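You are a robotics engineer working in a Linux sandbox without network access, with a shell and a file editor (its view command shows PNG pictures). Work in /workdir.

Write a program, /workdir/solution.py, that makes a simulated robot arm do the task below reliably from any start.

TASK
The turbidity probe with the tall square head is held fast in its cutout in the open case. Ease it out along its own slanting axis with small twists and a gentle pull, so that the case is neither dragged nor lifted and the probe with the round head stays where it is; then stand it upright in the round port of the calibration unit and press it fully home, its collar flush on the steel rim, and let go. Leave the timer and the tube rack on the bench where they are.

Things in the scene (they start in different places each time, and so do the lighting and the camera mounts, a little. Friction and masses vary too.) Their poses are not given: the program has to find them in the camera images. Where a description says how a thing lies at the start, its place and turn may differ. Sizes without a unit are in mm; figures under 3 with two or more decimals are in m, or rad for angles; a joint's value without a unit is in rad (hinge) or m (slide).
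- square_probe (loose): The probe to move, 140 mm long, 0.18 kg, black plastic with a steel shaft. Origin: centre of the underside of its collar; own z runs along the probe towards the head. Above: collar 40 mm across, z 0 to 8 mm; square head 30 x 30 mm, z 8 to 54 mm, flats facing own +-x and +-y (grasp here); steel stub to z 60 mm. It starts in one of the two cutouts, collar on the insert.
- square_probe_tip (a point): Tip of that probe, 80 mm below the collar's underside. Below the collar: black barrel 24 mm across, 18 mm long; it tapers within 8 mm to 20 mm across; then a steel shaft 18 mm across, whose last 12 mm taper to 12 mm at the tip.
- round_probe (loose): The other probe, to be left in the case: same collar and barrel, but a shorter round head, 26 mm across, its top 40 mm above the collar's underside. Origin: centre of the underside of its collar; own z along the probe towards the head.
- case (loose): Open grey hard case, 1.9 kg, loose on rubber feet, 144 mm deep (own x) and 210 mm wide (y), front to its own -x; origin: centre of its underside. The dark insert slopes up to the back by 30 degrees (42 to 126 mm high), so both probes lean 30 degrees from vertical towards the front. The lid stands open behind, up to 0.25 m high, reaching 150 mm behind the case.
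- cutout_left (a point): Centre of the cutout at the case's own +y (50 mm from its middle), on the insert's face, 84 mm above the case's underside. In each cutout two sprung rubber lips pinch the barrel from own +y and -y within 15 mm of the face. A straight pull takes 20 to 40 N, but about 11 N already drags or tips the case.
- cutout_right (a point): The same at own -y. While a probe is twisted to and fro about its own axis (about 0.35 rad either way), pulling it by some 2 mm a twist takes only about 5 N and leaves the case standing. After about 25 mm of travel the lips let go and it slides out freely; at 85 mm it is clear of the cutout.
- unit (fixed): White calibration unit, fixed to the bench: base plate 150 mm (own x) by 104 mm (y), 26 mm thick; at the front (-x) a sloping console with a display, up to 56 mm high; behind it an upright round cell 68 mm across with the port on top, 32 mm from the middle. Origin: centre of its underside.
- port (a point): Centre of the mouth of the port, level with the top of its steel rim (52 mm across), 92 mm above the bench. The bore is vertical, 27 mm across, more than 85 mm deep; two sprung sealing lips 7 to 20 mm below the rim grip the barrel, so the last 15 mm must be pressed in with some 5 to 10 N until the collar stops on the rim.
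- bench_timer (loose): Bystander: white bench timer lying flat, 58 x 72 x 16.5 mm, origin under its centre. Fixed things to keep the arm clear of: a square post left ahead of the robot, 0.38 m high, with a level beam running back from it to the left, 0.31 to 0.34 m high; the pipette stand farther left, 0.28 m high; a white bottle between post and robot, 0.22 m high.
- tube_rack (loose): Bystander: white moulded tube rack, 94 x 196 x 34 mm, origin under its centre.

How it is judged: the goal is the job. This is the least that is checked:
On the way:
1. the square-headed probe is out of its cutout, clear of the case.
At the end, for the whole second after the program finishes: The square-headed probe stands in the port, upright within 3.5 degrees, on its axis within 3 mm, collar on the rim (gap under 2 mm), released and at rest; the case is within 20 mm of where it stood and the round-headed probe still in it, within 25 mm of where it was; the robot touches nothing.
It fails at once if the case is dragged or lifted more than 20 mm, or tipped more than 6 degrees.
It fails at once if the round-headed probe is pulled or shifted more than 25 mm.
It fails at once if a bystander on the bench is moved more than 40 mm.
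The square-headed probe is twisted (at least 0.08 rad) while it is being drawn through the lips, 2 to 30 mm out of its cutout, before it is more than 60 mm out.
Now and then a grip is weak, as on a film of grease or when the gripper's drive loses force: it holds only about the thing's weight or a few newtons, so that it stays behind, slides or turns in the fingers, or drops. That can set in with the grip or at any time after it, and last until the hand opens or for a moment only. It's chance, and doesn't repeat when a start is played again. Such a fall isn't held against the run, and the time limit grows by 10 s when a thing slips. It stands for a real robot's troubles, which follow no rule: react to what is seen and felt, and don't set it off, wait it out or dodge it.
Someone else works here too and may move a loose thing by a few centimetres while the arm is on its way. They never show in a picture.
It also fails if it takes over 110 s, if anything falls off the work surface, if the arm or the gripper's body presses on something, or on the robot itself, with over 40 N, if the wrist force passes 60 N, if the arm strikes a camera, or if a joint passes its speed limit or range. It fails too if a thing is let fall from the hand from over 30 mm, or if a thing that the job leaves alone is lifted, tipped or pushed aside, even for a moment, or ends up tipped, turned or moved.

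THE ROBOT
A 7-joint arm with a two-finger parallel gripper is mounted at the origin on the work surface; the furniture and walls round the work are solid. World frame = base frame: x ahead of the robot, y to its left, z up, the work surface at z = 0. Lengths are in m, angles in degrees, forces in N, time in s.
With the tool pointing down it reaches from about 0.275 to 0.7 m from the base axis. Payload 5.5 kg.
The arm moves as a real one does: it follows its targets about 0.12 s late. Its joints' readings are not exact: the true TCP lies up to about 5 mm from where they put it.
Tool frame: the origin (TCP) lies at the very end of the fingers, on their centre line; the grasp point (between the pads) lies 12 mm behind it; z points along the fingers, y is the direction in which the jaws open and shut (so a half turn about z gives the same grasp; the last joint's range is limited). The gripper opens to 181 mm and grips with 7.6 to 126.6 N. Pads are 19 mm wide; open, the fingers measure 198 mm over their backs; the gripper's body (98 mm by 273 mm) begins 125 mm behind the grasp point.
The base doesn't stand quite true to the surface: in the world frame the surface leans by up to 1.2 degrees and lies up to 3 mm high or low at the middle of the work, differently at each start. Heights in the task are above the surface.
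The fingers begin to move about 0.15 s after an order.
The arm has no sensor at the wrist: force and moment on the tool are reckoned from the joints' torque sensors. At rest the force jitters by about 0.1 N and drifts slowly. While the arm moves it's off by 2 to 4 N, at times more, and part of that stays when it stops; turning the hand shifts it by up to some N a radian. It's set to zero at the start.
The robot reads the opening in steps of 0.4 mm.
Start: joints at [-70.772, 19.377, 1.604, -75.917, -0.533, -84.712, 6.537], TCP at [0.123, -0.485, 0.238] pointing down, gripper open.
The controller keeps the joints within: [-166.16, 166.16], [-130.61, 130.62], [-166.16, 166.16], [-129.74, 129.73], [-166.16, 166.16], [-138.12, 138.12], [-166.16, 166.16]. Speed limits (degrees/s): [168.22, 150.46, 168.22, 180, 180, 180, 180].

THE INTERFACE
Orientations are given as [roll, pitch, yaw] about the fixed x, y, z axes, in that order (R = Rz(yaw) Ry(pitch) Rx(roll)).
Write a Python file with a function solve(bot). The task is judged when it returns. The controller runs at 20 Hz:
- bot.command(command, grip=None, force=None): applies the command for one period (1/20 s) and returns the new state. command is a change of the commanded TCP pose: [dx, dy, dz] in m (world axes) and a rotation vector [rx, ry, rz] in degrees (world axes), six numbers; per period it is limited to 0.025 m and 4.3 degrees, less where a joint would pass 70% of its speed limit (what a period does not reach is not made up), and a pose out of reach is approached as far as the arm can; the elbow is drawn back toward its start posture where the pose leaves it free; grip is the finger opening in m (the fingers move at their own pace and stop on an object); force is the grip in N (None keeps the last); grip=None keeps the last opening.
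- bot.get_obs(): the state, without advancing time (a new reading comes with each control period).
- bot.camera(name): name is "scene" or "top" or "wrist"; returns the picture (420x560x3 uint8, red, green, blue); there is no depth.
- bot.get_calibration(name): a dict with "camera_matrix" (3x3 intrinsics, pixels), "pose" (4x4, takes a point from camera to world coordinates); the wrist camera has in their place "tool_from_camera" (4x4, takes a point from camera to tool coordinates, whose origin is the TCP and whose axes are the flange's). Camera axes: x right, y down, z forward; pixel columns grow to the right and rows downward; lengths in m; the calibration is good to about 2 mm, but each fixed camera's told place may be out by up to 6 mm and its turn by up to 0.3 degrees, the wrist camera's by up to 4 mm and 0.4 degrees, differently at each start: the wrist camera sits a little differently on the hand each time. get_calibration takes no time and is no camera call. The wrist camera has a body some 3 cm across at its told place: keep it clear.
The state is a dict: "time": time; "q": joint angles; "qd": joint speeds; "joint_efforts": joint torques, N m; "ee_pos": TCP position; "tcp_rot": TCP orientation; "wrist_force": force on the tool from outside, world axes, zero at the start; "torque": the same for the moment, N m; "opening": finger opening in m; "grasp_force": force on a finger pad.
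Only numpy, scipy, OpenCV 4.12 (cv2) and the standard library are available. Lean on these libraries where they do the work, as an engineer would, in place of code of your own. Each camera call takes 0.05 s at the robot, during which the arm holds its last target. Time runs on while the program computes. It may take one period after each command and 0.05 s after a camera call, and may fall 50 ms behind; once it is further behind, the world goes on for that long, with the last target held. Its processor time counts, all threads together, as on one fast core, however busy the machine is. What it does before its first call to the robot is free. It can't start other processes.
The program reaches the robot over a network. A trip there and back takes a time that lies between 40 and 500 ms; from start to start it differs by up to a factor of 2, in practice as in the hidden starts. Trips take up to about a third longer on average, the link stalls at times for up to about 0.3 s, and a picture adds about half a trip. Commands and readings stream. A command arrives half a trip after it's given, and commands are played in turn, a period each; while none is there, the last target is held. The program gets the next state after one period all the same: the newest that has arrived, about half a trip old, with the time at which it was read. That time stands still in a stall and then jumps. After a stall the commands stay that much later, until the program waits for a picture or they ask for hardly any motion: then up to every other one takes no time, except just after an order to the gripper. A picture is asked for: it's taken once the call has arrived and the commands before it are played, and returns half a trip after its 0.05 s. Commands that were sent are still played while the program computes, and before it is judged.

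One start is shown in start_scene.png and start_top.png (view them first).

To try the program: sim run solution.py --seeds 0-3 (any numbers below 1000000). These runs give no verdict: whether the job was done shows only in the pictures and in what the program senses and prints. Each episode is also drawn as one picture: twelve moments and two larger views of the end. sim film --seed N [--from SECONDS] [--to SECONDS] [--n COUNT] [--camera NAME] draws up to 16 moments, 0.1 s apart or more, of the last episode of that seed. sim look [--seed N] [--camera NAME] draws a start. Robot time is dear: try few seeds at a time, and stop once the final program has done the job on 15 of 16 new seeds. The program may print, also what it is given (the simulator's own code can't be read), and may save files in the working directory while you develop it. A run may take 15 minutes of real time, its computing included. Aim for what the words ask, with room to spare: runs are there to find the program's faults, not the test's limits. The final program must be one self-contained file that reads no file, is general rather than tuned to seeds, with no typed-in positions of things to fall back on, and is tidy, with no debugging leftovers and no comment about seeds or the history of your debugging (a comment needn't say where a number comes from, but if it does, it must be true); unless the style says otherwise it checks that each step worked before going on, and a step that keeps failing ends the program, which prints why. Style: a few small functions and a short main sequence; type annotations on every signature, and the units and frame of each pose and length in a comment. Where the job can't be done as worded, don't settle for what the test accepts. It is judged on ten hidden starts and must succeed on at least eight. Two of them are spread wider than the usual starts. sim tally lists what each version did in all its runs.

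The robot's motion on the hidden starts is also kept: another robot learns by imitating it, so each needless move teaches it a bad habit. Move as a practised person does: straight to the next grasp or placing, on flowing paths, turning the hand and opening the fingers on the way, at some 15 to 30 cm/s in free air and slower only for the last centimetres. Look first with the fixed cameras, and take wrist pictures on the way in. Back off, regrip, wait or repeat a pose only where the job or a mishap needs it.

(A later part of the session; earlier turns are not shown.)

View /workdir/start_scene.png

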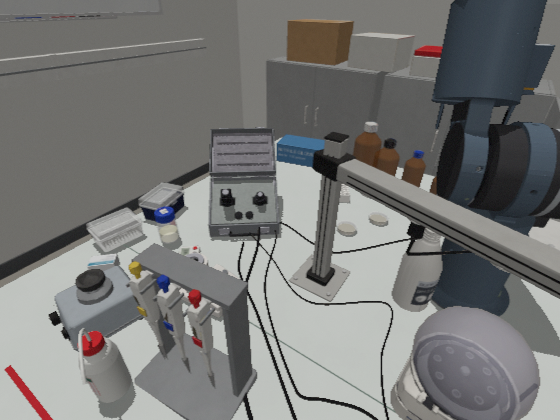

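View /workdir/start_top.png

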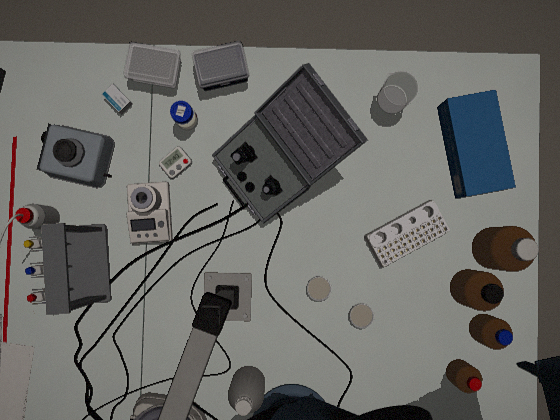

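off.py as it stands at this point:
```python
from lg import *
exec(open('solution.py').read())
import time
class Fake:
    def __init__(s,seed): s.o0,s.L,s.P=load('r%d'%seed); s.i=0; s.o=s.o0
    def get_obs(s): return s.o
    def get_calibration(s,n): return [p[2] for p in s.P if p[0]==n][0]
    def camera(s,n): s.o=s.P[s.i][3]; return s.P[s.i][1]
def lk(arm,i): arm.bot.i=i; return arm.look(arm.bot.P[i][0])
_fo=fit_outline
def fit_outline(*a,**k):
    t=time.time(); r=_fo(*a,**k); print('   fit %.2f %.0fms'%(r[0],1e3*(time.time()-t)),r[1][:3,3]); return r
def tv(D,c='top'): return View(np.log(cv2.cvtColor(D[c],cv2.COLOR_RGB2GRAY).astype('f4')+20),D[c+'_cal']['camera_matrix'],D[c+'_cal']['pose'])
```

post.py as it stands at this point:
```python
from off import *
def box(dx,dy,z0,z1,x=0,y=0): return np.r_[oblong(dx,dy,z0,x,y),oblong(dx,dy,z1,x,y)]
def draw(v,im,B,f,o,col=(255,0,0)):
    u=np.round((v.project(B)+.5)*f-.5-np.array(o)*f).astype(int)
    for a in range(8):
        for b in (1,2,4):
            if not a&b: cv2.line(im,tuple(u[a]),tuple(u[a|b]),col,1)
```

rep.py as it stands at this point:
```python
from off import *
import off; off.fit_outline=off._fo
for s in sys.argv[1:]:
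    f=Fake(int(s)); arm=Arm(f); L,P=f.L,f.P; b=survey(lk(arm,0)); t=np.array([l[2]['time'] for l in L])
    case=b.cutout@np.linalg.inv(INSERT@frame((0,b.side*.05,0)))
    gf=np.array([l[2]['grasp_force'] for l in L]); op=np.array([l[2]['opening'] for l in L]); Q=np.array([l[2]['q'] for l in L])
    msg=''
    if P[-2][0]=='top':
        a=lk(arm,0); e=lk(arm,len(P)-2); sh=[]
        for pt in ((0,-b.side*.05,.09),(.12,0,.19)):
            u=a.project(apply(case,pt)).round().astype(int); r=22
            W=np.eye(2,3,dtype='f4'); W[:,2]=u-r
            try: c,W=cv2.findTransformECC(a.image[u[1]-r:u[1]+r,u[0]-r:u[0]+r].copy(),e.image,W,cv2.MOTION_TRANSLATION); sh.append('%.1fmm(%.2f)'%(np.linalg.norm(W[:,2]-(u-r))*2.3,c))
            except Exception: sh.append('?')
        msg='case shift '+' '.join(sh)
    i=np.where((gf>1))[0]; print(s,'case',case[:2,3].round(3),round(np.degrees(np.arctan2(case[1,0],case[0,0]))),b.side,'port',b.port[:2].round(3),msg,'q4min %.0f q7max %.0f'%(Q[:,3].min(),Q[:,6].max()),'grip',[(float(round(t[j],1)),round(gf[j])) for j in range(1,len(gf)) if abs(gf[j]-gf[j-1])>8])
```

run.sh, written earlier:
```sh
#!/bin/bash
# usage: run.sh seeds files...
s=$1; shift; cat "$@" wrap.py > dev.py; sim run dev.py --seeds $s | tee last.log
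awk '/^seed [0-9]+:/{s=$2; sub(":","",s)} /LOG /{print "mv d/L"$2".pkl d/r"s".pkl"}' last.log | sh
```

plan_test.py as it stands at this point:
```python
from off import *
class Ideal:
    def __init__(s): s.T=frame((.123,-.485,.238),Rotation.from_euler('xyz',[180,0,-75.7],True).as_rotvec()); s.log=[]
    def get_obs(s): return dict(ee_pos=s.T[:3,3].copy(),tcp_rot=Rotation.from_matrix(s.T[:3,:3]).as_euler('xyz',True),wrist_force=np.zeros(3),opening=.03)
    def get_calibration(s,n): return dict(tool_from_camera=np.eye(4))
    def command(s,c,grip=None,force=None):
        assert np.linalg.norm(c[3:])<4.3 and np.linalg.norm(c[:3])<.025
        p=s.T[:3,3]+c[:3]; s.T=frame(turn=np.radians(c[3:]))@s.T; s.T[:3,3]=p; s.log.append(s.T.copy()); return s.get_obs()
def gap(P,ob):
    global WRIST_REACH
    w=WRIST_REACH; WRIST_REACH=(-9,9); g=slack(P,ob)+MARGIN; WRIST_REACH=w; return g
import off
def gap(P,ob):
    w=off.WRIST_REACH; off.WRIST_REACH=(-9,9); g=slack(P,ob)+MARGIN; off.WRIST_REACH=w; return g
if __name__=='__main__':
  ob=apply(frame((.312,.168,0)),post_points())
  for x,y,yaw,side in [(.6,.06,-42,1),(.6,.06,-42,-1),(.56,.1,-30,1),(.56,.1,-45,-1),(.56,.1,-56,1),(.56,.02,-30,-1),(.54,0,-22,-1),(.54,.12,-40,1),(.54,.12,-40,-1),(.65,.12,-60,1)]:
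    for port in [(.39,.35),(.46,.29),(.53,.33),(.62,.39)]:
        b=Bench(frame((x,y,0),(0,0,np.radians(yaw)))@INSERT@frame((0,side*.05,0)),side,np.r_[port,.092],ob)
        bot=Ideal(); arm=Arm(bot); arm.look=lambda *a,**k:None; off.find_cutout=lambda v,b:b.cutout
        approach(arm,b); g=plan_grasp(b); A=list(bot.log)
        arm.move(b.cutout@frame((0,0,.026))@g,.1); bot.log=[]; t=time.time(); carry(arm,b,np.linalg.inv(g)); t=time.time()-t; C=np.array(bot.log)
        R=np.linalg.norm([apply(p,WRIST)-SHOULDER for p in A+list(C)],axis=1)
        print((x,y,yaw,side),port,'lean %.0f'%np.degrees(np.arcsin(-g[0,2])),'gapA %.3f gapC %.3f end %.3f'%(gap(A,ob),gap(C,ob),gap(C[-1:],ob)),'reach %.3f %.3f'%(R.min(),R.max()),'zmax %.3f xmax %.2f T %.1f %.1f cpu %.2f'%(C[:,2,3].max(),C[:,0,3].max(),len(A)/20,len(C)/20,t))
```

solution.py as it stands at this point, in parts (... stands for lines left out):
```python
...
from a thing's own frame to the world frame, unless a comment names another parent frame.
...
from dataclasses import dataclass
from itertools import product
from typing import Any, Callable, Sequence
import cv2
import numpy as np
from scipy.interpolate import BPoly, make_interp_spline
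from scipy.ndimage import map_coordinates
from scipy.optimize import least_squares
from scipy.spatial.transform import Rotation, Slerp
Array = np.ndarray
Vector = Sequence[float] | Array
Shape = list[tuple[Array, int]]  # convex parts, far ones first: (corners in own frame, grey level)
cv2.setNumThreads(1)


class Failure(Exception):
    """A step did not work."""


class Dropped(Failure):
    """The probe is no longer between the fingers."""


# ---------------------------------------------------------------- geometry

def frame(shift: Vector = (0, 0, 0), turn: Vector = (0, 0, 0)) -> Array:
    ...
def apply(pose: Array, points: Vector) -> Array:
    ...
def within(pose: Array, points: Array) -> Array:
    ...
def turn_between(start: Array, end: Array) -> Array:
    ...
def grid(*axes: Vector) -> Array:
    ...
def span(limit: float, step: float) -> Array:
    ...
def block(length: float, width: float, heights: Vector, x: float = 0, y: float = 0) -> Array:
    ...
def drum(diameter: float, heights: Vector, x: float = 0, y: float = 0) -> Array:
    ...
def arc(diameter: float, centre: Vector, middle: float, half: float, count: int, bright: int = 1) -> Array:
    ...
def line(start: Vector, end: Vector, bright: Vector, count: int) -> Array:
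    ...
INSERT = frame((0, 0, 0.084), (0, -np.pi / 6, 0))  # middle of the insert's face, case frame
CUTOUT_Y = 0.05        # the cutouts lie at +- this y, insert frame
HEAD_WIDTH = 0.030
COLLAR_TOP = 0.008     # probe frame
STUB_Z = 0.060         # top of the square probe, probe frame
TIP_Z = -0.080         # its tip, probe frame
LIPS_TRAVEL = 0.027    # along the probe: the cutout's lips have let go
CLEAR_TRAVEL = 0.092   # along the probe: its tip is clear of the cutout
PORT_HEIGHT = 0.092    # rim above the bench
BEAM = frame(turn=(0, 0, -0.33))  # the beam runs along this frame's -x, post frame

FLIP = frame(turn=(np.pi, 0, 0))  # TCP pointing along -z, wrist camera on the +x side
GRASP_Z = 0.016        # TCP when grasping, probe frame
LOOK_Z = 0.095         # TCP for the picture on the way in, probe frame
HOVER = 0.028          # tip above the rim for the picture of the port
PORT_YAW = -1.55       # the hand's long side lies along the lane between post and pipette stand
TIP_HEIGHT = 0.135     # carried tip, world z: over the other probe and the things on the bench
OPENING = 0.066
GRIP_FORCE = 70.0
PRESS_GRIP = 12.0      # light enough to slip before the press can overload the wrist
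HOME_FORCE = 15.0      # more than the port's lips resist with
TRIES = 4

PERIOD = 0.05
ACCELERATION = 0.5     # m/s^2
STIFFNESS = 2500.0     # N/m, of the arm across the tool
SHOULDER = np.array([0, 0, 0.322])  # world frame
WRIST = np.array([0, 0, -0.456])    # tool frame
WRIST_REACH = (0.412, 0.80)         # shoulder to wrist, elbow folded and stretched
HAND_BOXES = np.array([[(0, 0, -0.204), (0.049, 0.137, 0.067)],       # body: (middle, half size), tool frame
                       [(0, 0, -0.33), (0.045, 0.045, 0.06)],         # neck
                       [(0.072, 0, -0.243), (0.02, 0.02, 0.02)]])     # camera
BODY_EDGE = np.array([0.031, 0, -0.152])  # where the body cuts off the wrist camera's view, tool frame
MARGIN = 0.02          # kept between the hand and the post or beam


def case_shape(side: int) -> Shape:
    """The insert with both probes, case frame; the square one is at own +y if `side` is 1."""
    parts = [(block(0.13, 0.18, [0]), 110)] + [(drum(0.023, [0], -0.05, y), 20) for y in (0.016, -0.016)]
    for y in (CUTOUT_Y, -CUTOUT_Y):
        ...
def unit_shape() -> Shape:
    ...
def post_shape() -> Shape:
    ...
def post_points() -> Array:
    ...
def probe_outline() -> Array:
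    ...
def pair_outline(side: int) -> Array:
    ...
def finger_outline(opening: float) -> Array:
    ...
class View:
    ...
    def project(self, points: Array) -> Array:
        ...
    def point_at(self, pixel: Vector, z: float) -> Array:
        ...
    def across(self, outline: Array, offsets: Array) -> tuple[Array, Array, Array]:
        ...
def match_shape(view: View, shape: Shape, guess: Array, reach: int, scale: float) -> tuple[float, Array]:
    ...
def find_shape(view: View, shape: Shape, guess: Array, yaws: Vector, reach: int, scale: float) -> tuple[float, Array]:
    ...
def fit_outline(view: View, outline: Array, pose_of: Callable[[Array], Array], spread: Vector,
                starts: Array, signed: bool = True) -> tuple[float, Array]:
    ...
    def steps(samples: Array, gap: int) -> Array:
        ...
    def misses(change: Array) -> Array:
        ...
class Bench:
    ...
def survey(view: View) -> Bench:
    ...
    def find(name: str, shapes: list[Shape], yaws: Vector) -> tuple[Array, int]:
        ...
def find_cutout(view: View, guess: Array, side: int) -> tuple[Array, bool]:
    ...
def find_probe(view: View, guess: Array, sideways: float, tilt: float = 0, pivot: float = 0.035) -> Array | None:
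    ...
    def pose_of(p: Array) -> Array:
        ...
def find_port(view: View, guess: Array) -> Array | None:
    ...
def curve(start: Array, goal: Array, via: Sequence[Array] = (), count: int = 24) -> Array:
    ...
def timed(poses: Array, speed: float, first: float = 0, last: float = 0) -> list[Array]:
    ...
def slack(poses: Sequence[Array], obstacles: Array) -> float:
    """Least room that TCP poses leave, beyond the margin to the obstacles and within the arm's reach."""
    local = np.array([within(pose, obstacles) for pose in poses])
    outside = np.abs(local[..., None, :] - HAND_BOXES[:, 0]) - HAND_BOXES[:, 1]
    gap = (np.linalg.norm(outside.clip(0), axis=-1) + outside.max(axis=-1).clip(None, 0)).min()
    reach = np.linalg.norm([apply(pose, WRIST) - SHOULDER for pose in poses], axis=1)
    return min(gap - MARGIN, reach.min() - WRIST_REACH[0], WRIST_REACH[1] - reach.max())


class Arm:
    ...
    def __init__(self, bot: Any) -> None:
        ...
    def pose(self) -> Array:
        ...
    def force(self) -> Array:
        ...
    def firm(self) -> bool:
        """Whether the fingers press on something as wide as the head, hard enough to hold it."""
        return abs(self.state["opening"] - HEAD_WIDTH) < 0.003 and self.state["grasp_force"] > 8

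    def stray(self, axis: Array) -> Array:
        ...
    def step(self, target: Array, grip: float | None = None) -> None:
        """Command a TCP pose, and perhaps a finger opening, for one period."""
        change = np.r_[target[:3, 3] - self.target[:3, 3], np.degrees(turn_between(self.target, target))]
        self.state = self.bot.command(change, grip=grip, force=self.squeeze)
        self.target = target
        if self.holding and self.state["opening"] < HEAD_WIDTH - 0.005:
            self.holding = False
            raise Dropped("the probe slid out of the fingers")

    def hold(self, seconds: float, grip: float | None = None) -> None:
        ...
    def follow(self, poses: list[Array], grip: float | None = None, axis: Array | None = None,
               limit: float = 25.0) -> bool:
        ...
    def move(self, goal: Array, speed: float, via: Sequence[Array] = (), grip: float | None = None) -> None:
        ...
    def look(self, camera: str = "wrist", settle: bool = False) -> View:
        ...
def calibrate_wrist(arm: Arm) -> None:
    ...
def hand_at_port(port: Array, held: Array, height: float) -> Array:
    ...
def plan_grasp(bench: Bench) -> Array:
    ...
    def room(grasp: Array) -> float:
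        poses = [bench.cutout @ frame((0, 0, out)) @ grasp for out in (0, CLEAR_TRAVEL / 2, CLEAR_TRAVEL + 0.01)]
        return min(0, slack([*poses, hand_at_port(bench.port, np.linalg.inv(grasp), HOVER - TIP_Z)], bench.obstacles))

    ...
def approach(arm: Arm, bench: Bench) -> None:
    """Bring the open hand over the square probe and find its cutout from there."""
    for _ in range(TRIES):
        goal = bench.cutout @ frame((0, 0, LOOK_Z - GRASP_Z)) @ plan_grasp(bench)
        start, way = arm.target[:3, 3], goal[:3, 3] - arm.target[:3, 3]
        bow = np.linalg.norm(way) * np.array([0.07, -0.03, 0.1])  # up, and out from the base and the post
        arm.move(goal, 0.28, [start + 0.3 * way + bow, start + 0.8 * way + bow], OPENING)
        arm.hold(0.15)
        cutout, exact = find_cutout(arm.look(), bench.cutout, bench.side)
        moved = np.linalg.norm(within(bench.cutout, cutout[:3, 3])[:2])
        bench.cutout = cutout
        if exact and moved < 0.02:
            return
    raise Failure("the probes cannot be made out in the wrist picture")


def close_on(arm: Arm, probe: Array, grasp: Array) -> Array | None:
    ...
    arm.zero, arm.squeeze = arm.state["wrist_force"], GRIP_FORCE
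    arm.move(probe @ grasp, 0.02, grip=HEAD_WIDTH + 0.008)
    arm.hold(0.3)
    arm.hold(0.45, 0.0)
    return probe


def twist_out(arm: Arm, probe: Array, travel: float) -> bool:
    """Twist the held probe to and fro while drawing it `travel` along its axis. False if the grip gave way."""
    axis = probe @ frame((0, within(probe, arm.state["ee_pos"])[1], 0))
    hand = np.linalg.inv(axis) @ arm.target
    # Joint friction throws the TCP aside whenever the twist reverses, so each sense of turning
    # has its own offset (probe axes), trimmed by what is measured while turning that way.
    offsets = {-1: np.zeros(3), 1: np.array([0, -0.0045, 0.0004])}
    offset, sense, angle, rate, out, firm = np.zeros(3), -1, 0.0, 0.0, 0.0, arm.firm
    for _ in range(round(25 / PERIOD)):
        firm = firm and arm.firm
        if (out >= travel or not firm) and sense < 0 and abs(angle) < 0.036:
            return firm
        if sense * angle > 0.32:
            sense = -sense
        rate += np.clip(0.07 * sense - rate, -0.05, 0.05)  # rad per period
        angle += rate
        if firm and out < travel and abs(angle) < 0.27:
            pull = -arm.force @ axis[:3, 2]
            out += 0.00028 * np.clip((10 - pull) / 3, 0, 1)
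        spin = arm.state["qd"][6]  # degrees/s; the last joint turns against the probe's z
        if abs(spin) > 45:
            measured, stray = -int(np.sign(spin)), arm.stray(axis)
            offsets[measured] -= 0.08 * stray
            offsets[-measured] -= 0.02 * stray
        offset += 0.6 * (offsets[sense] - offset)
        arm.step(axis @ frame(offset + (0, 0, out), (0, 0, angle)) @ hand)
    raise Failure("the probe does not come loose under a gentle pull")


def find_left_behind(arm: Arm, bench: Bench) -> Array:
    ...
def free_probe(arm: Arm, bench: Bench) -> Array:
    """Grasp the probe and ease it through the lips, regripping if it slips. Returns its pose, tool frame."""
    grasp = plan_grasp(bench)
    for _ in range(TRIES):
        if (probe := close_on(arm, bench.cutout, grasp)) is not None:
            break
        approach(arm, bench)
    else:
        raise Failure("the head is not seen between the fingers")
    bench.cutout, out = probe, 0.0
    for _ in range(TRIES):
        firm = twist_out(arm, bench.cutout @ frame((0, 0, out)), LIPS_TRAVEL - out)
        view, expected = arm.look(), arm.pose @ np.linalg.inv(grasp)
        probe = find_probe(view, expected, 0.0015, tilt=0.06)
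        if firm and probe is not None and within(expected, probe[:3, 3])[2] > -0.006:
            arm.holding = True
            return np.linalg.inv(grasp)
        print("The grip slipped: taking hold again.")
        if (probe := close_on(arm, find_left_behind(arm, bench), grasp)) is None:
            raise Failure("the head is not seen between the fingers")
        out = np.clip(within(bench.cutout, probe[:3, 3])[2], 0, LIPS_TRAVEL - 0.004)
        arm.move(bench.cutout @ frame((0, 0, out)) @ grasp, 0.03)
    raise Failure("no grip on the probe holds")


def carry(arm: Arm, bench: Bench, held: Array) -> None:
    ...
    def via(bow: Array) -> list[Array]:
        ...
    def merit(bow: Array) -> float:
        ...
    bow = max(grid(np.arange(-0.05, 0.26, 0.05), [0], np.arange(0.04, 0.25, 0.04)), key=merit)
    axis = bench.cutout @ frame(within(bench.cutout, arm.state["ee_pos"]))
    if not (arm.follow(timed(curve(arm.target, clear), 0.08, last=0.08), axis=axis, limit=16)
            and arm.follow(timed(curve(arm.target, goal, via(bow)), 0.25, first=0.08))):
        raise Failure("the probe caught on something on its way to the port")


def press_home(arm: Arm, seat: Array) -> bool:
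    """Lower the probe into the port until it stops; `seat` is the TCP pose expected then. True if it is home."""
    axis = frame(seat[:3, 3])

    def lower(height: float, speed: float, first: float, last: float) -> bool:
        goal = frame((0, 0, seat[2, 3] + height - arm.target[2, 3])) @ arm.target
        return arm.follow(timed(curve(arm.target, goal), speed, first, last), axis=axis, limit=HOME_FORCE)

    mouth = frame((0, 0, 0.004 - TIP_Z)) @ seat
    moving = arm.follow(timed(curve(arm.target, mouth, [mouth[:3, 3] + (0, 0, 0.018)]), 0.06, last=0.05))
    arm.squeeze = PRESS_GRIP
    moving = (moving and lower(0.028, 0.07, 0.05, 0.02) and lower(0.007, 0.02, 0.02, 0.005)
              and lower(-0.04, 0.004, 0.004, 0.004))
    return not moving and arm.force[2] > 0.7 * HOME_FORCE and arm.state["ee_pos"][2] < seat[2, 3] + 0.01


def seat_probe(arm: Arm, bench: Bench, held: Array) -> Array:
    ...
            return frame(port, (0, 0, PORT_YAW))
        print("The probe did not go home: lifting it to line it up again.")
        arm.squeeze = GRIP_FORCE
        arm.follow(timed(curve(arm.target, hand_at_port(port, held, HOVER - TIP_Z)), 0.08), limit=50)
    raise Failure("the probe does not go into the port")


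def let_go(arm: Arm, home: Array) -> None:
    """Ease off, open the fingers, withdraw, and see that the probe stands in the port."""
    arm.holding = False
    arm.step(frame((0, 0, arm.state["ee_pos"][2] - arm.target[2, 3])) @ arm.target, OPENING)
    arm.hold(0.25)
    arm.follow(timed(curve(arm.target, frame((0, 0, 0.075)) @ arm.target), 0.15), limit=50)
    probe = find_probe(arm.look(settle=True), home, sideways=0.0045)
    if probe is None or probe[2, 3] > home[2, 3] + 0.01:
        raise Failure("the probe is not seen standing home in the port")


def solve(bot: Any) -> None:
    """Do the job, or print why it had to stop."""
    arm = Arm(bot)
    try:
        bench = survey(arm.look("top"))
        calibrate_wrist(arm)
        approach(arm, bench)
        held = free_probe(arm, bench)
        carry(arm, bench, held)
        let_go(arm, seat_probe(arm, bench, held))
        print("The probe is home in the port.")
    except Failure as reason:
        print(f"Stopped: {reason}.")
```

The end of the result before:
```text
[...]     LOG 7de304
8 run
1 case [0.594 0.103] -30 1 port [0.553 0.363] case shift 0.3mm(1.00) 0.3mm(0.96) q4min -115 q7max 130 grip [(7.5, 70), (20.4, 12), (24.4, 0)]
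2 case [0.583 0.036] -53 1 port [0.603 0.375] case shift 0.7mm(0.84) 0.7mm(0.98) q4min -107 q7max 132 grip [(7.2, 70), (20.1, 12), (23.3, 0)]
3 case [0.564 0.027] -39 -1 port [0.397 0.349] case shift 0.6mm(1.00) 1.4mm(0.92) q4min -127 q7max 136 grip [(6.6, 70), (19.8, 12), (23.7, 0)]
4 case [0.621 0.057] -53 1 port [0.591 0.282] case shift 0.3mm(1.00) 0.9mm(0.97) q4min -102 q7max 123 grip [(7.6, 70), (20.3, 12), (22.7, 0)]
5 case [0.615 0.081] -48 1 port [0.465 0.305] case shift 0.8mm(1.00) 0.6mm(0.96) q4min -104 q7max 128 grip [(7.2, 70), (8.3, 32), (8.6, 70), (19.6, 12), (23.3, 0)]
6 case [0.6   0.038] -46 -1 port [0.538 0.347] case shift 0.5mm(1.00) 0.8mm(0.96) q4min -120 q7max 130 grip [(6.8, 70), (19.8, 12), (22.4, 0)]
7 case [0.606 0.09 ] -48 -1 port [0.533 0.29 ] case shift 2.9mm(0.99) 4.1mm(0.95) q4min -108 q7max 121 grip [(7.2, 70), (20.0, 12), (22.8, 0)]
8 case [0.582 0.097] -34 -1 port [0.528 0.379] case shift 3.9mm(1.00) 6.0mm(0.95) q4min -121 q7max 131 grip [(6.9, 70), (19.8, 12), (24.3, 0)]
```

```bash
cd /workdir; python3 - <<'E'
from off import *
import off; off.fit_outline=off._fo
for s in range(1,9):
    f=Fake(s); arm=Arm(f); b=survey(lk(arm,0)); f.i=1; calibrate_wrist(arm); b.cutout,_=find_cutout(lk(arm,2),b.cutout,b.side); g=plan_grasp(b); L=f.L
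    i=[k for k,l in enumerate(L) if l[1]==.066][-1]; j=f.P[7][4]
    print(s,'lean',np.degrees(np.arcsin(-g[0,2])).round(),'z/F',' '.join('%.0f/%.0f'%(o['ee_pos'][2]*1e3,o['wrist_force'][2]-f.P[7][3]['wrist_force'][2]) for c,_,o in L[j+28:i+6:4]))
for s in (7,8): plot(s,6.2,17.3,'p%d.png'%s)
cv2.imwrite('b.png',np.vstack([cv2.imread(f)[:880] for f in ('p7.png','p8.png')]))
E
```

View /workdir/b.png

```text
1 lean -0.0 z/F 148/1 137/-1 132/1 128/1 124/1 121/0 117/5 113/5 112/6 110/5 109/6 109/6 108/6 107/6 106/7 105/16 105/24
2 lean -0.0 z/F 152/1 140/1 137/-0 133/-0 127/0 123/1 120/1 116/4 115/4 114/3 112/3 110/15 110/17
3 lean 2.0 z/F 148/-1 135/-0 129/0 125/1 121/2 117/3 114/3 110/6 109/7 108/7 107/7 107/7 106/7 105/7 104/6 104/20 104/26
4 lean -0.0 z/F 152/0 138/0 132/6 129/4 125/10 122/6 117/5 114/22 113/26
5 lean -0.0 z/F 145/-1 135/-1 132/1 128/1 125/2 121/7 117/6 115/6 115/6 113/6 113/6 112/6 111/6 111/17 110/27
6 lean -0.0 z/F 154/2 143/-0 135/0 131/2 128/4 124/5 120/5 116/4 115/24
7 lean 6.0 z/F 149/2 137/1 132/1 128/2 124/5 120/6 117/7 113/6 112/12 112/20 112/23
8 lean 4.0 z/F 147/-0 136/-1 132/1 129/1 125/0 121/1 117/6 115/4 114/5 113/6 113/6 112/6 111/7 110/7 109/7 108/6 107/7 107/14 106/19
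```

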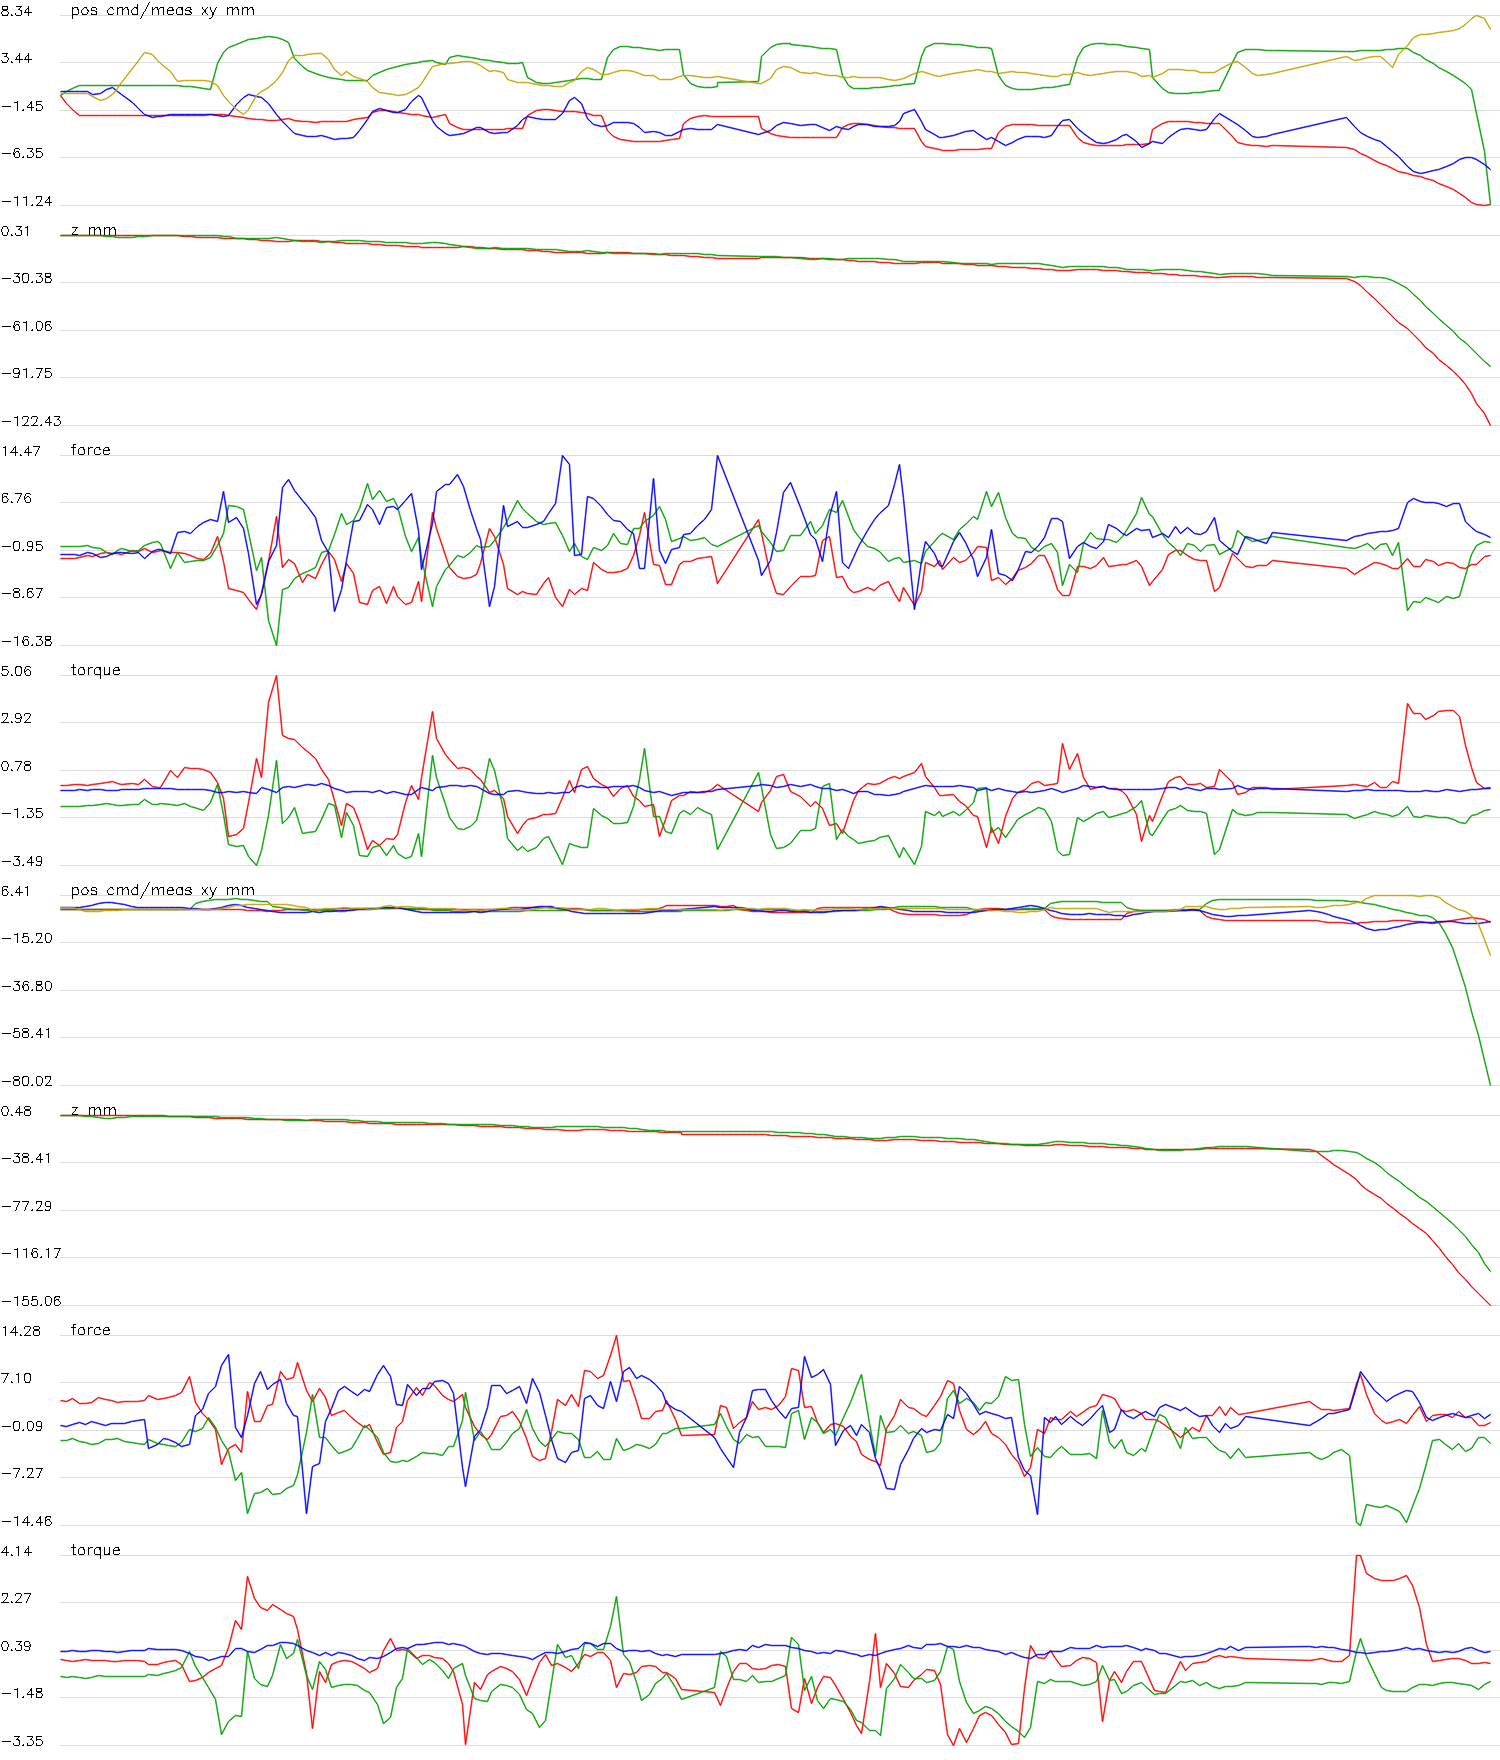

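```bash
cd /workdir; cat > ed.py <<'E'
s=open('solution.py').read()
def sub(a,b,new):
    global s
    i=s.index(a); j=s.index(b,i) if b else len(s); s=s[:i]+new+s[j:]
def rep(a,b):
    global s
    assert a in s,a; s=s.replace(a,b)
def save(): open('solution.py','w').write(s)
E
python3 - <<'E'
from ed import *
sub("class Dropped","# -------",'''class Slipped(Failure):
    """The grip gave way."""


''')
rep("raise Dropped(","raise Slipped(")
sub("HAND_BOXES","BODY_EDGE",'''HAND_BOXES = np.array([[(0, 0, -0.208), (0.036, 0.137, 0.062)],      # body: (middle, half size), tool frame
                       [(-0.045, 0, -0.17), (0.025, 0.03, 0.035)],   # bracket on its back
                       [(0, 0, -0.33), (0.045, 0.045, 0.06)],        # neck
                       [(0.072, 0, -0.243), (0.02, 0.02, 0.02)]])    # camera
''')
rep("MARGIN = 0.02          #","MARGIN = 0.018         #")
rep('''as wide as the head, hard enough to hold it."""''','''as wide as the head, about as hard as ordered."""''')
rep('''["grasp_force"] > 8''','''["grasp_force"] > 0.7 * self.squeeze''')
sub("def twist_out","def carry",'''def take_hold(arm: Arm, bench: Bench) -> Array:
    """Go to the seated probe and grasp its head. Returns the probe's pose in the tool frame."""
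    for _ in range(TRIES):
        approach(arm, bench)
        grasp = plan_grasp(bench)
        if (probe := close_on(arm, bench.cutout, grasp)) is not None:
            bench.cutout = probe
            return np.linalg.inv(grasp)
        arm.move(frame((LOOK_Z - GRASP_Z) * bench.cutout[:3, 2]) @ arm.target, 0.12)
    raise Failure("the head is not seen between the fingers")


def regrip(arm: Arm, over: Array, guess: Array, held: Array) -> Array:
    """Open the hand, back off to the TCP pose `over`, and grasp the probe left near `guess`. Returns its pose."""
    arm.holding = False
    arm.hold(0.3, OPENING)
    arm.move(over, 0.12)
    probe = find_probe(arm.look(settle=True), guess, 0.003, tilt=0.42, pivot=-0.02)  # it sags when part-way out
    if probe is None or (probe := close_on(arm, probe, np.linalg.inv(held))) is None:
        raise Failure("the probe was lost from the grip and is not found standing where it can be regripped")
    return probe


def twist_out(arm: Arm, probe: Array, travel: float) -> None:
    """Twist the held probe to and fro while drawing it `travel` along its axis, under a gentle pull."""
    axis = probe @ frame((0, within(probe, arm.state["ee_pos"])[1], 0))
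    hand = np.linalg.inv(axis) @ arm.target
    # Joint friction throws the TCP aside whenever the twist reverses, and the other way if the hand leans.
    # So each sense of turning has its own offset (probe axes), trimmed by what is measured in that sense.
    throw = 0.0045 * np.clip(1 - abs(hand[0, 2]) / 0.06, -0.6, 1)
    offsets = {-1: np.zeros(3), 1: np.array([0, -throw, 0.0004])}
    offset, sense, angle, rate, out, weak = np.zeros(3), -1, 0.0, 0.0, 0.0, 0
    for _ in range(round(25 / PERIOD)):
        weak = 0 if arm.firm else weak + 1
        if abs(angle) < 0.036:
            if weak * PERIOD > 0.5:
                raise Slipped("the grip has lost its force")
            if out >= travel and offsets[sense][1] >= offsets[-sense][1]:  # the offset that suits the straight pull
                return
        if sense * angle > 0.32:
            sense = -sense
        rate += np.clip(0.07 * sense - rate, -0.05, 0.05)  # rad per period
        angle += rate
        if out < travel and abs(angle) < 0.27:
            pull = -arm.force @ axis[:3, 2]
            out += 0.00028 * np.clip((10 - pull) / 3, 0, 1)
        spin = arm.state["qd"][6]  # degrees/s; the last joint turns against the probe's z
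        if abs(spin) > 45:
            measured, stray = -int(np.sign(spin)), arm.stray(axis)
            offsets[measured] -= 0.08 * stray
            offsets[-measured] -= 0.02 * stray
        offset += 0.6 * (offsets[sense] - offset)
        arm.step(axis @ frame(offset + (0, 0, out), (0, 0, angle)) @ hand)
    raise Failure("the probe does not come loose under a gentle pull")


def loosen(arm: Arm, bench: Bench, held: Array, out: float) -> None:
    """Ease the probe, now `out` of its cutout, through the lips, and see that it came along with the hand."""
    arm.holding = True
    twist_out(arm, bench.cutout @ frame((0, 0, out)), LIPS_TRAVEL - out)
    probe = find_probe(arm.look(), arm.pose @ held, 0.0015, tilt=0.06)
    if probe is None or within(arm.pose @ held, probe[:3, 3])[2] < -0.006 or not arm.firm:
        raise Slipped("the probe is not held fast")


''')
sub("def press_home","def let_go",'''def fetch(arm: Arm, bench: Bench, held: Array) -> None:
    """Get the grasped probe out of the case and over the port, regripping if it stays behind."""
    out = 0.0
    for _ in range(TRIES):
        try:
            loosen(arm, bench, held, out)
            return carry(arm, bench, held)
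        except Slipped as reason:
            print(f"Taking hold again: {reason}.")
        over = bench.cutout @ frame((0, 0, LOOK_Z - GRASP_Z)) @ np.linalg.inv(held)
        if slack(curve(arm.target, over), bench.obstacles) < -MARGIN / 2:
            raise Failure("the probe was dropped on the way")
        probe = regrip(arm, over, bench.cutout @ frame((0, 0, 0.018)), held)
        out = np.clip(within(bench.cutout, probe[:3, 3])[2], 0, LIPS_TRAVEL - 0.004)
        arm.move(bench.cutout @ frame((0, 0, out)) @ np.linalg.inv(held), 0.03)
    raise Failure("no grip on the probe holds")


def press_home(arm: Arm, seat: Array) -> bool:
    """Lower the probe into the port until it stops; `seat` is the TCP pose expected then. True if it is home."""
    mouth = frame((0, 0, 0.004 - TIP_Z)) @ seat
    if arm.target[2, 3] > mouth[2, 3]:
        if not arm.follow(timed(curve(arm.target, mouth, [mouth[:3, 3] + (0, 0, 0.018)]), 0.06, last=0.05)):
            return False
    arm.squeeze = PRESS_GRIP
    for height, speed in ((0.028, 0.06), (0.007, 0.02), (-0.04, 0.004)):  # shaft, barrel, collar onto the rim
        drop = arm.target[2, 3] - seat[2, 3] - height
        poses = timed(curve(arm.target, frame((0, 0, -drop)) @ arm.target), speed, speed, speed)
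        if drop > 0 and not arm.follow(poses, axis=frame(seat[:3, 3]), limit=HOME_FORCE):
            return arm.force[2] > 0.7 * HOME_FORCE and arm.state["ee_pos"][2] < seat[2, 3] + 0.011
    return False


def seat_probe(arm: Arm, bench: Bench, held: Array) -> Array:
    """Line the held probe up with the port by sight and press it home. Returns its pose when home."""
    for _ in range(TRIES):
        view = arm.look(settle=True)
        probe, port = find_probe(view, arm.pose @ held, 0, tilt=0.54), find_port(view, bench.port)
        if probe is None or port is None:
            raise Failure(f"the {'held probe' if probe is None else 'port'} cannot be made out in the wrist picture")
        in_hand, arm.zero = np.linalg.inv(arm.pose) @ probe, arm.state["wrist_force"]
        home = frame(port, (0, 0, PORT_YAW))
        try:
            if press_home(arm, hand_at_port(port, in_hand, 0)):
                return home
        except Slipped as reason:
            print(f"Taking hold again: {reason}.")
            in_hand = held
            probe = regrip(arm, hand_at_port(port, held, LOOK_Z), home @ frame((0, 0, 0.012)), held)
            if press_home(arm, hand_at_port(np.r_[probe[:2, 3], port[2]], held, 0)):
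                return home
        print("The probe did not go home: lifting it to line it up again.")
        arm.squeeze = GRIP_FORCE
        arm.follow(timed(curve(arm.target, hand_at_port(port, in_hand, HOVER - TIP_Z)), 0.08), limit=50)
    raise Failure("the probe does not go into the port")


''')
rep('''        approach(arm, bench)
        held = free_probe(arm, bench)
        carry(arm, bench, held)
''','''        held = take_hold(arm, bench)
        fetch(arm, bench, held)
''')
rep('''    raise Failure("the probes cannot''','''    raise Failure("the probes cannot''')
save()
E
python3 plan_test.py 2>&1 | tail -3; sed -i 's/off.find_cutout=lambda v,b:b.cutout/off.find_cutout=lambda v,c,s:(c,True)/' plan_test.py; python3 plan_test.py | awk 'NR%4==2||NR%4==0'
python3 - <<'E'
from post import *
ims=[]
for s,o in ((3,(170,90)),(5,(170,90)),(8,(140,70))):
    P=load('r%d'%s)[2]; n,im,c,st,_=P[-1]; v=View(None,c['camera_matrix'],c['pose']); im=cv2.resize(im[o[1]:o[1]+150,o[0]-40:o[0]+150],None,fx=4,fy=4,interpolation=cv2.INTER_CUBIC)
    o=(o[0]-40,o[1]); im=(255*(im/255.)**.7).astype('u1')
    for m,h in HAND_BOXES: draw(v,im,apply(ps(st),m+grid((-1,1),(-1,1),(-1,1))*h),4,o)
    ims.append(im)
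cv2.imwrite('a.png',np.hstack(ims)[...,::-1])
E
```

View /workdir/a.png

```text
    ~~~~~~~~^^^^^^^
  File "<string>", line 490, in approach
TypeError: <lambda>() takes 2 positional arguments but 3 were given
(0.6, 0.06, -42, 1) (0.46, 0.29) lean -0 gapA 0.057 gapC 0.029 end 0.057 reach 0.511 0.667 zmax 0.246 xmax 0.62 T 3.6 2.4 cpu 0.03
(0.6, 0.06, -42, 1) (0.62, 0.39) lean 4 gapA 0.072 gapC 0.069 end 0.207 reach 0.525 0.799 zmax 0.246 xmax 0.62 T 3.6 2.5 cpu 0.03
(0.6, 0.06, -42, -1) (0.46, 0.29) lean -0 gapA 0.040 gapC 0.025 end 0.057 reach 0.464 0.668 zmax 0.246 xmax 0.55 T 3.2 2.5 cpu 0.03
(0.6, 0.06, -42, -1) (0.62, 0.39) lean 4 gapA 0.059 gapC 0.044 end 0.207 reach 0.481 0.798 zmax 0.246 xmax 0.62 T 3.2 2.8 cpu 0.04
(0.56, 0.1, -30, 1) (0.46, 0.29) lean 2 gapA 0.020 gapC 0.020 end 0.053 reach 0.479 0.665 zmax 0.233 xmax 0.57 T 3.6 2.5 cpu 0.03
(0.56, 0.1, -30, 1) (0.62, 0.39) lean 4 gapA 0.029 gapC 0.028 end 0.207 reach 0.487 0.799 zmax 0.246 xmax 0.62 T 3.6 2.5 cpu 0.04
(0.56, 0.1, -45, -1) (0.46, 0.29) lean 12 gapA 0.031 gapC 0.017 end 0.030 reach 0.497 0.650 zmax 0.246 xmax 0.51 T 3.3 2.4 cpu 0.03
(0.56, 0.1, -45, -1) (0.62, 0.39) lean 12 gapA 0.031 gapC 0.017 end 0.193 reach 0.497 0.770 zmax 0.246 xmax 0.62 T 3.3 2.7 cpu 0.03
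(0.56, 0.1, -56, 1) (0.46, 0.29) lean -0 gapA 0.027 gapC 0.040 end 0.057 reach 0.517 0.681 zmax 0.247 xmax 0.59 T 3.6 2.2 cpu 0.03
(0.56, 0.1, -56, 1) (0.62, 0.39) lean 4 gapA 0.038 gapC 0.041 end 0.207 reach 0.526 0.800 zmax 0.246 xmax 0.62 T 3.6 2.4 cpu 0.03
(0.56, 0.02, -30, -1) (0.46, 0.29) lean 6 gapA 0.061 gapC 0.017 end 0.043 reach 0.423 0.638 zmax 0.276 xmax 0.52 T 3.0 2.7 cpu 0.03
(0.56, 0.02, -30, -1) (0.62, 0.39) lean 6 gapA 0.061 gapC 0.046 end 0.204 reach 0.423 0.791 zmax 0.246 xmax 0.62 T 3.0 3.0 cpu 0.03
(0.54, 0, -22, -1) (0.46, 0.29) lean 10 gapA 0.082 gapC 0.020 end 0.034 reach 0.422 0.652 zmax 0.246 xmax 0.53 T 2.9 2.8 cpu 0.03
(0.54, 0, -22, -1) (0.62, 0.39) lean 10 gapA 0.082 gapC 0.060 end 0.197 reach 0.422 0.777 zmax 0.246 xmax 0.62 T 2.9 3.2 cpu 0.03
(0.54, 0.12, -40, 1) (0.46, 0.29) lean 10 gapA 0.025 gapC 0.019 end 0.034 reach 0.514 0.660 zmax 0.246 xmax 0.55 T 3.6 2.4 cpu 0.03
(0.54, 0.12, -40, 1) (0.62, 0.39) lean 10 gapA 0.025 gapC 0.022 end 0.197 reach 0.514 0.778 zmax 0.246 xmax 0.62 T 3.6 2.4 cpu 0.03
(0.54, 0.12, -40, -1) (0.46, 0.29) lean 16 gapA 0.019 gapC 0.015 end 0.019 reach 0.498 0.646 zmax 0.233 xmax 0.51 T 3.3 2.4 cpu 0.03
(0.54, 0.12, -40, -1) (0.62, 0.39) lean 16 gapA 0.019 gapC 0.014 end 0.185 reach 0.498 0.758 zmax 0.246 xmax 0.62 T 3.3 2.7 cpu 0.03
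(0.65, 0.12, -60, 1) (0.46, 0.29) lean -0 gapA 0.107 gapC 0.057 end 0.057 reach 0.556 0.735 zmax 0.247 xmax 0.68 T 3.9 2.4 cpu 0.03
(0.65, 0.12, -60, 1) (0.62, 0.39) lean 4 gapA 0.118 gapC 0.143 end 0.207 reach 0.563 0.802 zmax 0.247 xmax 0.68 T 3.9 2.2 cpu 0.03
```

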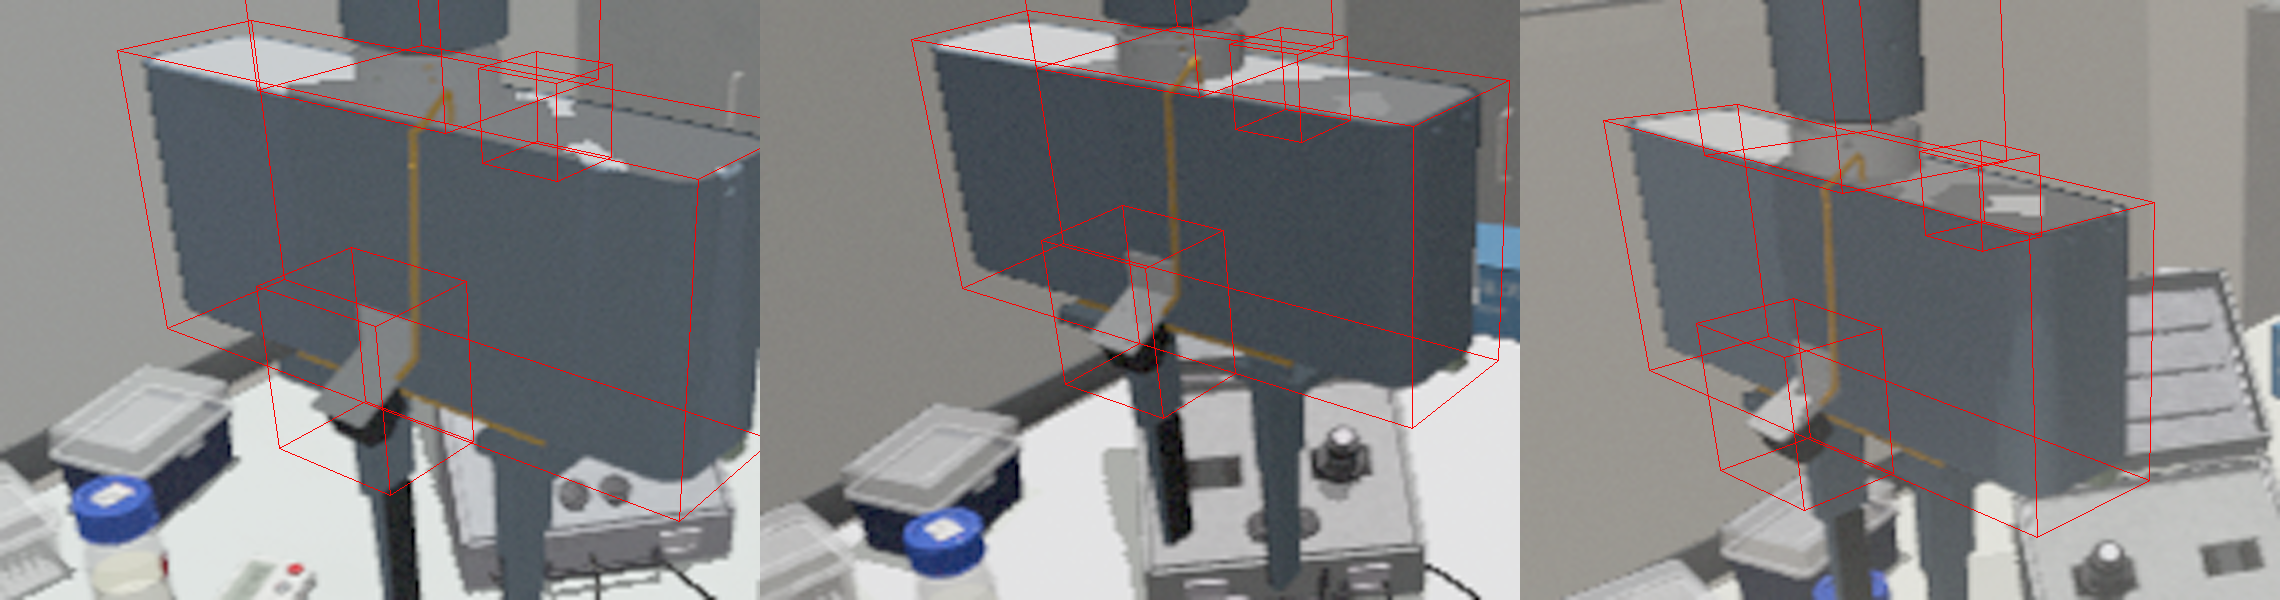

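```bash
cd /workdir; python3 - <<'E'
from ed import *
rep('''        poses = [bench.cutout @ frame((0, 0, out)) @ grasp for out in (0, CLEAR_TRAVEL / 2, CLEAR_TRAVEL + 0.01)]
''','''        poses = [bench.cutout @ frame((0, 0, out), (0, 0, twist)) @ grasp for out, twist in
                 ((0, 0), (LIPS_TRAVEL, TWIST), (LIPS_TRAVEL, -TWIST), (CLEAR_TRAVEL + 0.01, 0))]
''')
rep("OPENING = 0.066","TWIST = 0.35           # either way about the probe's axis\nOPENING = 0.066")
rep("sense * angle > 0.32","sense * angle > TWIST - 0.035")
rep("abs(angle) < 0.27:","abs(angle) < TWIST - 0.08:  # the lips hold fast while the twist reverses")
rep('''[(-0.045, 0, -0.17), (0.025, 0.03, 0.035)],   # bracket on its back''','''[(-0.04, 0, -0.18), (0.025, 0.06, 0.043)],    # bracket on its back''')
save()
E
cat > inj.py <<'E'


_s0=solve
def solve(bot):
    import glob,os
    mode=open('mode.txt').read().split(); kind=mode.pop(0); open('mode.txt','w').write(' '.join(mode)); print('INJECT',kind)
    class B:
        t0=None; on=False; done=False; n=0
        def get_obs(s): return s.fake(bot.get_obs())
        def get_calibration(s,n): return bot.get_calibration(n)
        def camera(s,n): return bot.camera(n)
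        def fake(s,o):
            if s.on and kind[0]=='g': o=dict(o,grasp_force=70.)
            return o
        def command(s,c,grip=None,force=None):
            o=bot.get_obs()
            if s.t0 is None and o['grasp_force']>30: s.t0=o['time']; s.p0=np.array(o['ee_pos'])
            if s.t0 and not s.done and not s.on:
                d=np.linalg.norm(o['ee_pos']-s.p0)
                if (kind[0] in 'gwb' and d>float(kind[1:])/1e3) or (kind[0]=='p' and force<20 and o['ee_pos'][2]<.17): s.on=True
            if s.on:
                s.n+=1
                if grip and grip>.05: s.on=False; s.done=True
                elif kind[0] in 'gw': grip=.0306
                else: grip=.034 if s.n<6 else 0.
            return s.fake(bot.command(c,grip=grip,force=force))
    _s0(B())
E
./run.sh 7-8 solution.py | grep -v -e drawn -e fit; python3 rep.py 7 8
echo "g8 w17 b34 p" > mode.txt; for s in 9 10 11 12; do ./run.sh $s solution.py inj.py | grep -v drawn; done;  python3 rep.py 9 10 11 12
```

```text
seed 7: ran (26.66 s, 0.54 s of it while the program computed)
  peaks (forces smoothed over 0.04 s; joint_speed as a share of its limit): {'wrist_N': 32.0, 'joint_speed': 0.4}
  printed:
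    The probe is home in the port.
    LOG 03a21f
seed 8: ran (26.87 s, 0.47 s of it while the program computed)
  peaks (forces smoothed over 0.04 s; joint_speed as a share of its limit): {'wrist_N': 27.06, 'joint_speed': 0.4}
  printed:
    The probe is home in the port.
    LOG 7de304
2 run
7 case [0.606 0.09 ] -48 -1 port [0.533 0.29 ] case shift 2.8mm(0.99) 1.9mm(0.97) q4min -106 q7max 118 grip [(7.3, 70), (20.6, 12), (23.2, 0)]
8 case [0.582 0.097] -34 -1 port [0.528 0.379] case shift 0.9mm(1.00) 0.3mm(0.97) q4min -118 q7max 130 grip [(7.0, 70), (19.2, 12), (23.6, 0)]
seed 9: stopped at 5.84 s: the arm or the gripper's body pressed on something with over 40 N (arm wrist1 on power_drop_c1) (5.84 s, 0.42 s of it while the program computed)
  peaks (forces smoothed over 0.04 s; joint_speed as a share of its limit): {'wrist_N': 1.53, 'joint_speed': 0.29}
  printed:
    INJECT g8
      t=0.9 fit40 1.00 [-0.1  4.2 -1.5]
      t=4.6 fit104 1.00 [597.   -0.9  81.3]
    LOG 1af3da
1 run
seed 10: ran (31.47 s, 0.82 s of it while the program computed)
  peaks (forces smoothed over 0.04 s; joint_speed as a share of its limit): {'wrist_N': 22.1, 'joint_speed': 0.51}
  printed:
    INJECT w17
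      t=0.9 fit40 1.00 [-2.6 -0.5  1.6]
      t=4.6 fit104 1.00 [591.9  -1.1  83. ]
      t=6.5 fit66 1.00 [590.9   1.1  81.7]
    Taking hold again: the grip has lost its force.
      t=15.3 fit66 0.45 [587.7   7.2  87.9]
      t=15.7 fit66 0.74 [577.8  15.3 100.3]
      t=17.2 fit66 0.71 [575.3  15.7  98.5]
      t=17.3 fit66 0.71 [575.3  15.7  98.5]
      t=20.4 fit66 0.94 [580.7   8.3 100.3]
      t=23.6 fit66 0.94 [523.  300.5 195.9]
      t=23.6 fit52 1.00 [525.8 298.1  92. ]
      t=29.4 fit66 0.98 [527.6 300.   90.2]
    The probe is home in the port.
    LOG 82638d
1 run
seed 11: ran (21.08 s, 0.77 s of it while the program computed)
  peaks (forces smoothed over 0.04 s; joint_speed as a share of its limit): {'wrist_N': 11.1, 'joint_speed': 0.42}
  printed:
    INJECT b34
      t=0.8 fit40 1.00 [-3.5  4.3  1. ]
      t=4.9 fit104 1.00 [609.9  88.7  79.9]
      t=6.4 fit66 0.98 [609.4  90.2  79.1]
      t=16.1 fit66 0.98 [601.   99.5 104. ]
    Taking hold again: the probe slid out of the fingers.
      t=18.8 fit66 0.47 [605.3  94.1  82. ]
      t=19.1 fit66 0.56 [606.1  95.7  82.2]
    Stopped: the probe was lost from the grip and is not found standing where it can be regripped.
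    LOG 2511c0
1 run
seed 12: ran (21.5 s, 0.68 s of it while the program computed)
  peaks (forces smoothed over 0.04 s; joint_speed as a share of its limit): {'wrist_N': 47.88, 'joint_speed': 0.41}
  printed:
    INJECT p
      t=0.8 fit40 1.00 [ 0.6  1.6 -3.1]
      t=4.7 fit104 0.96 [540.6  67.6  86.2]
      t=6.2 fit66 0.73 [539.   68.   85.5]
      t=6.3 fit66 0.73 [539.   68.   85.5]
      t=16.5 fit66 0.73 [529.5  77.5 112.5]
      t=16.6 fit66 0.73 [529.5  77.5 112.5]
      t=19.5 fit66 0.65 [515.2 297.7 205.3]
      t=19.6 fit66 0.65 [515.2 297.7 205.3]
      t=19.6 fit52 1.00 [515.  295.8  92.6]
    Stopped: the held probe cannot be made out in the wrist picture.
    LOG faf034
1 run
9 case [0.628 0.039] -34 -1 port [0.531 0.369]  q4min -121 q7max 97 grip []
10 case [0.629 0.031] -50 -1 port [0.523 0.299] case shift 1.3mm(0.99) 0.9mm(0.95) q4min -114 q7max 134 grip [(7.4, 59), (7.5, 70), (12.9, 2), (18.2, 68), (24.3, 12), (27.9, 0)]
11 case [0.56  0.053] -55 1 port [0.528 0.331] case shift 0.3mm(0.94) 1.1mm(0.98) q4min -108 q7max 129 grip [(7.3, 60), (7.3, 70), (17.0, 0)]
12 case [0.576 0.1  ] -50 -1 port [0.515 0.299] case shift 3.1mm(1.00) 0.5mm(0.96) q4min -106 q7max 111 grip [(7.1, 61), (7.2, 70)]
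```

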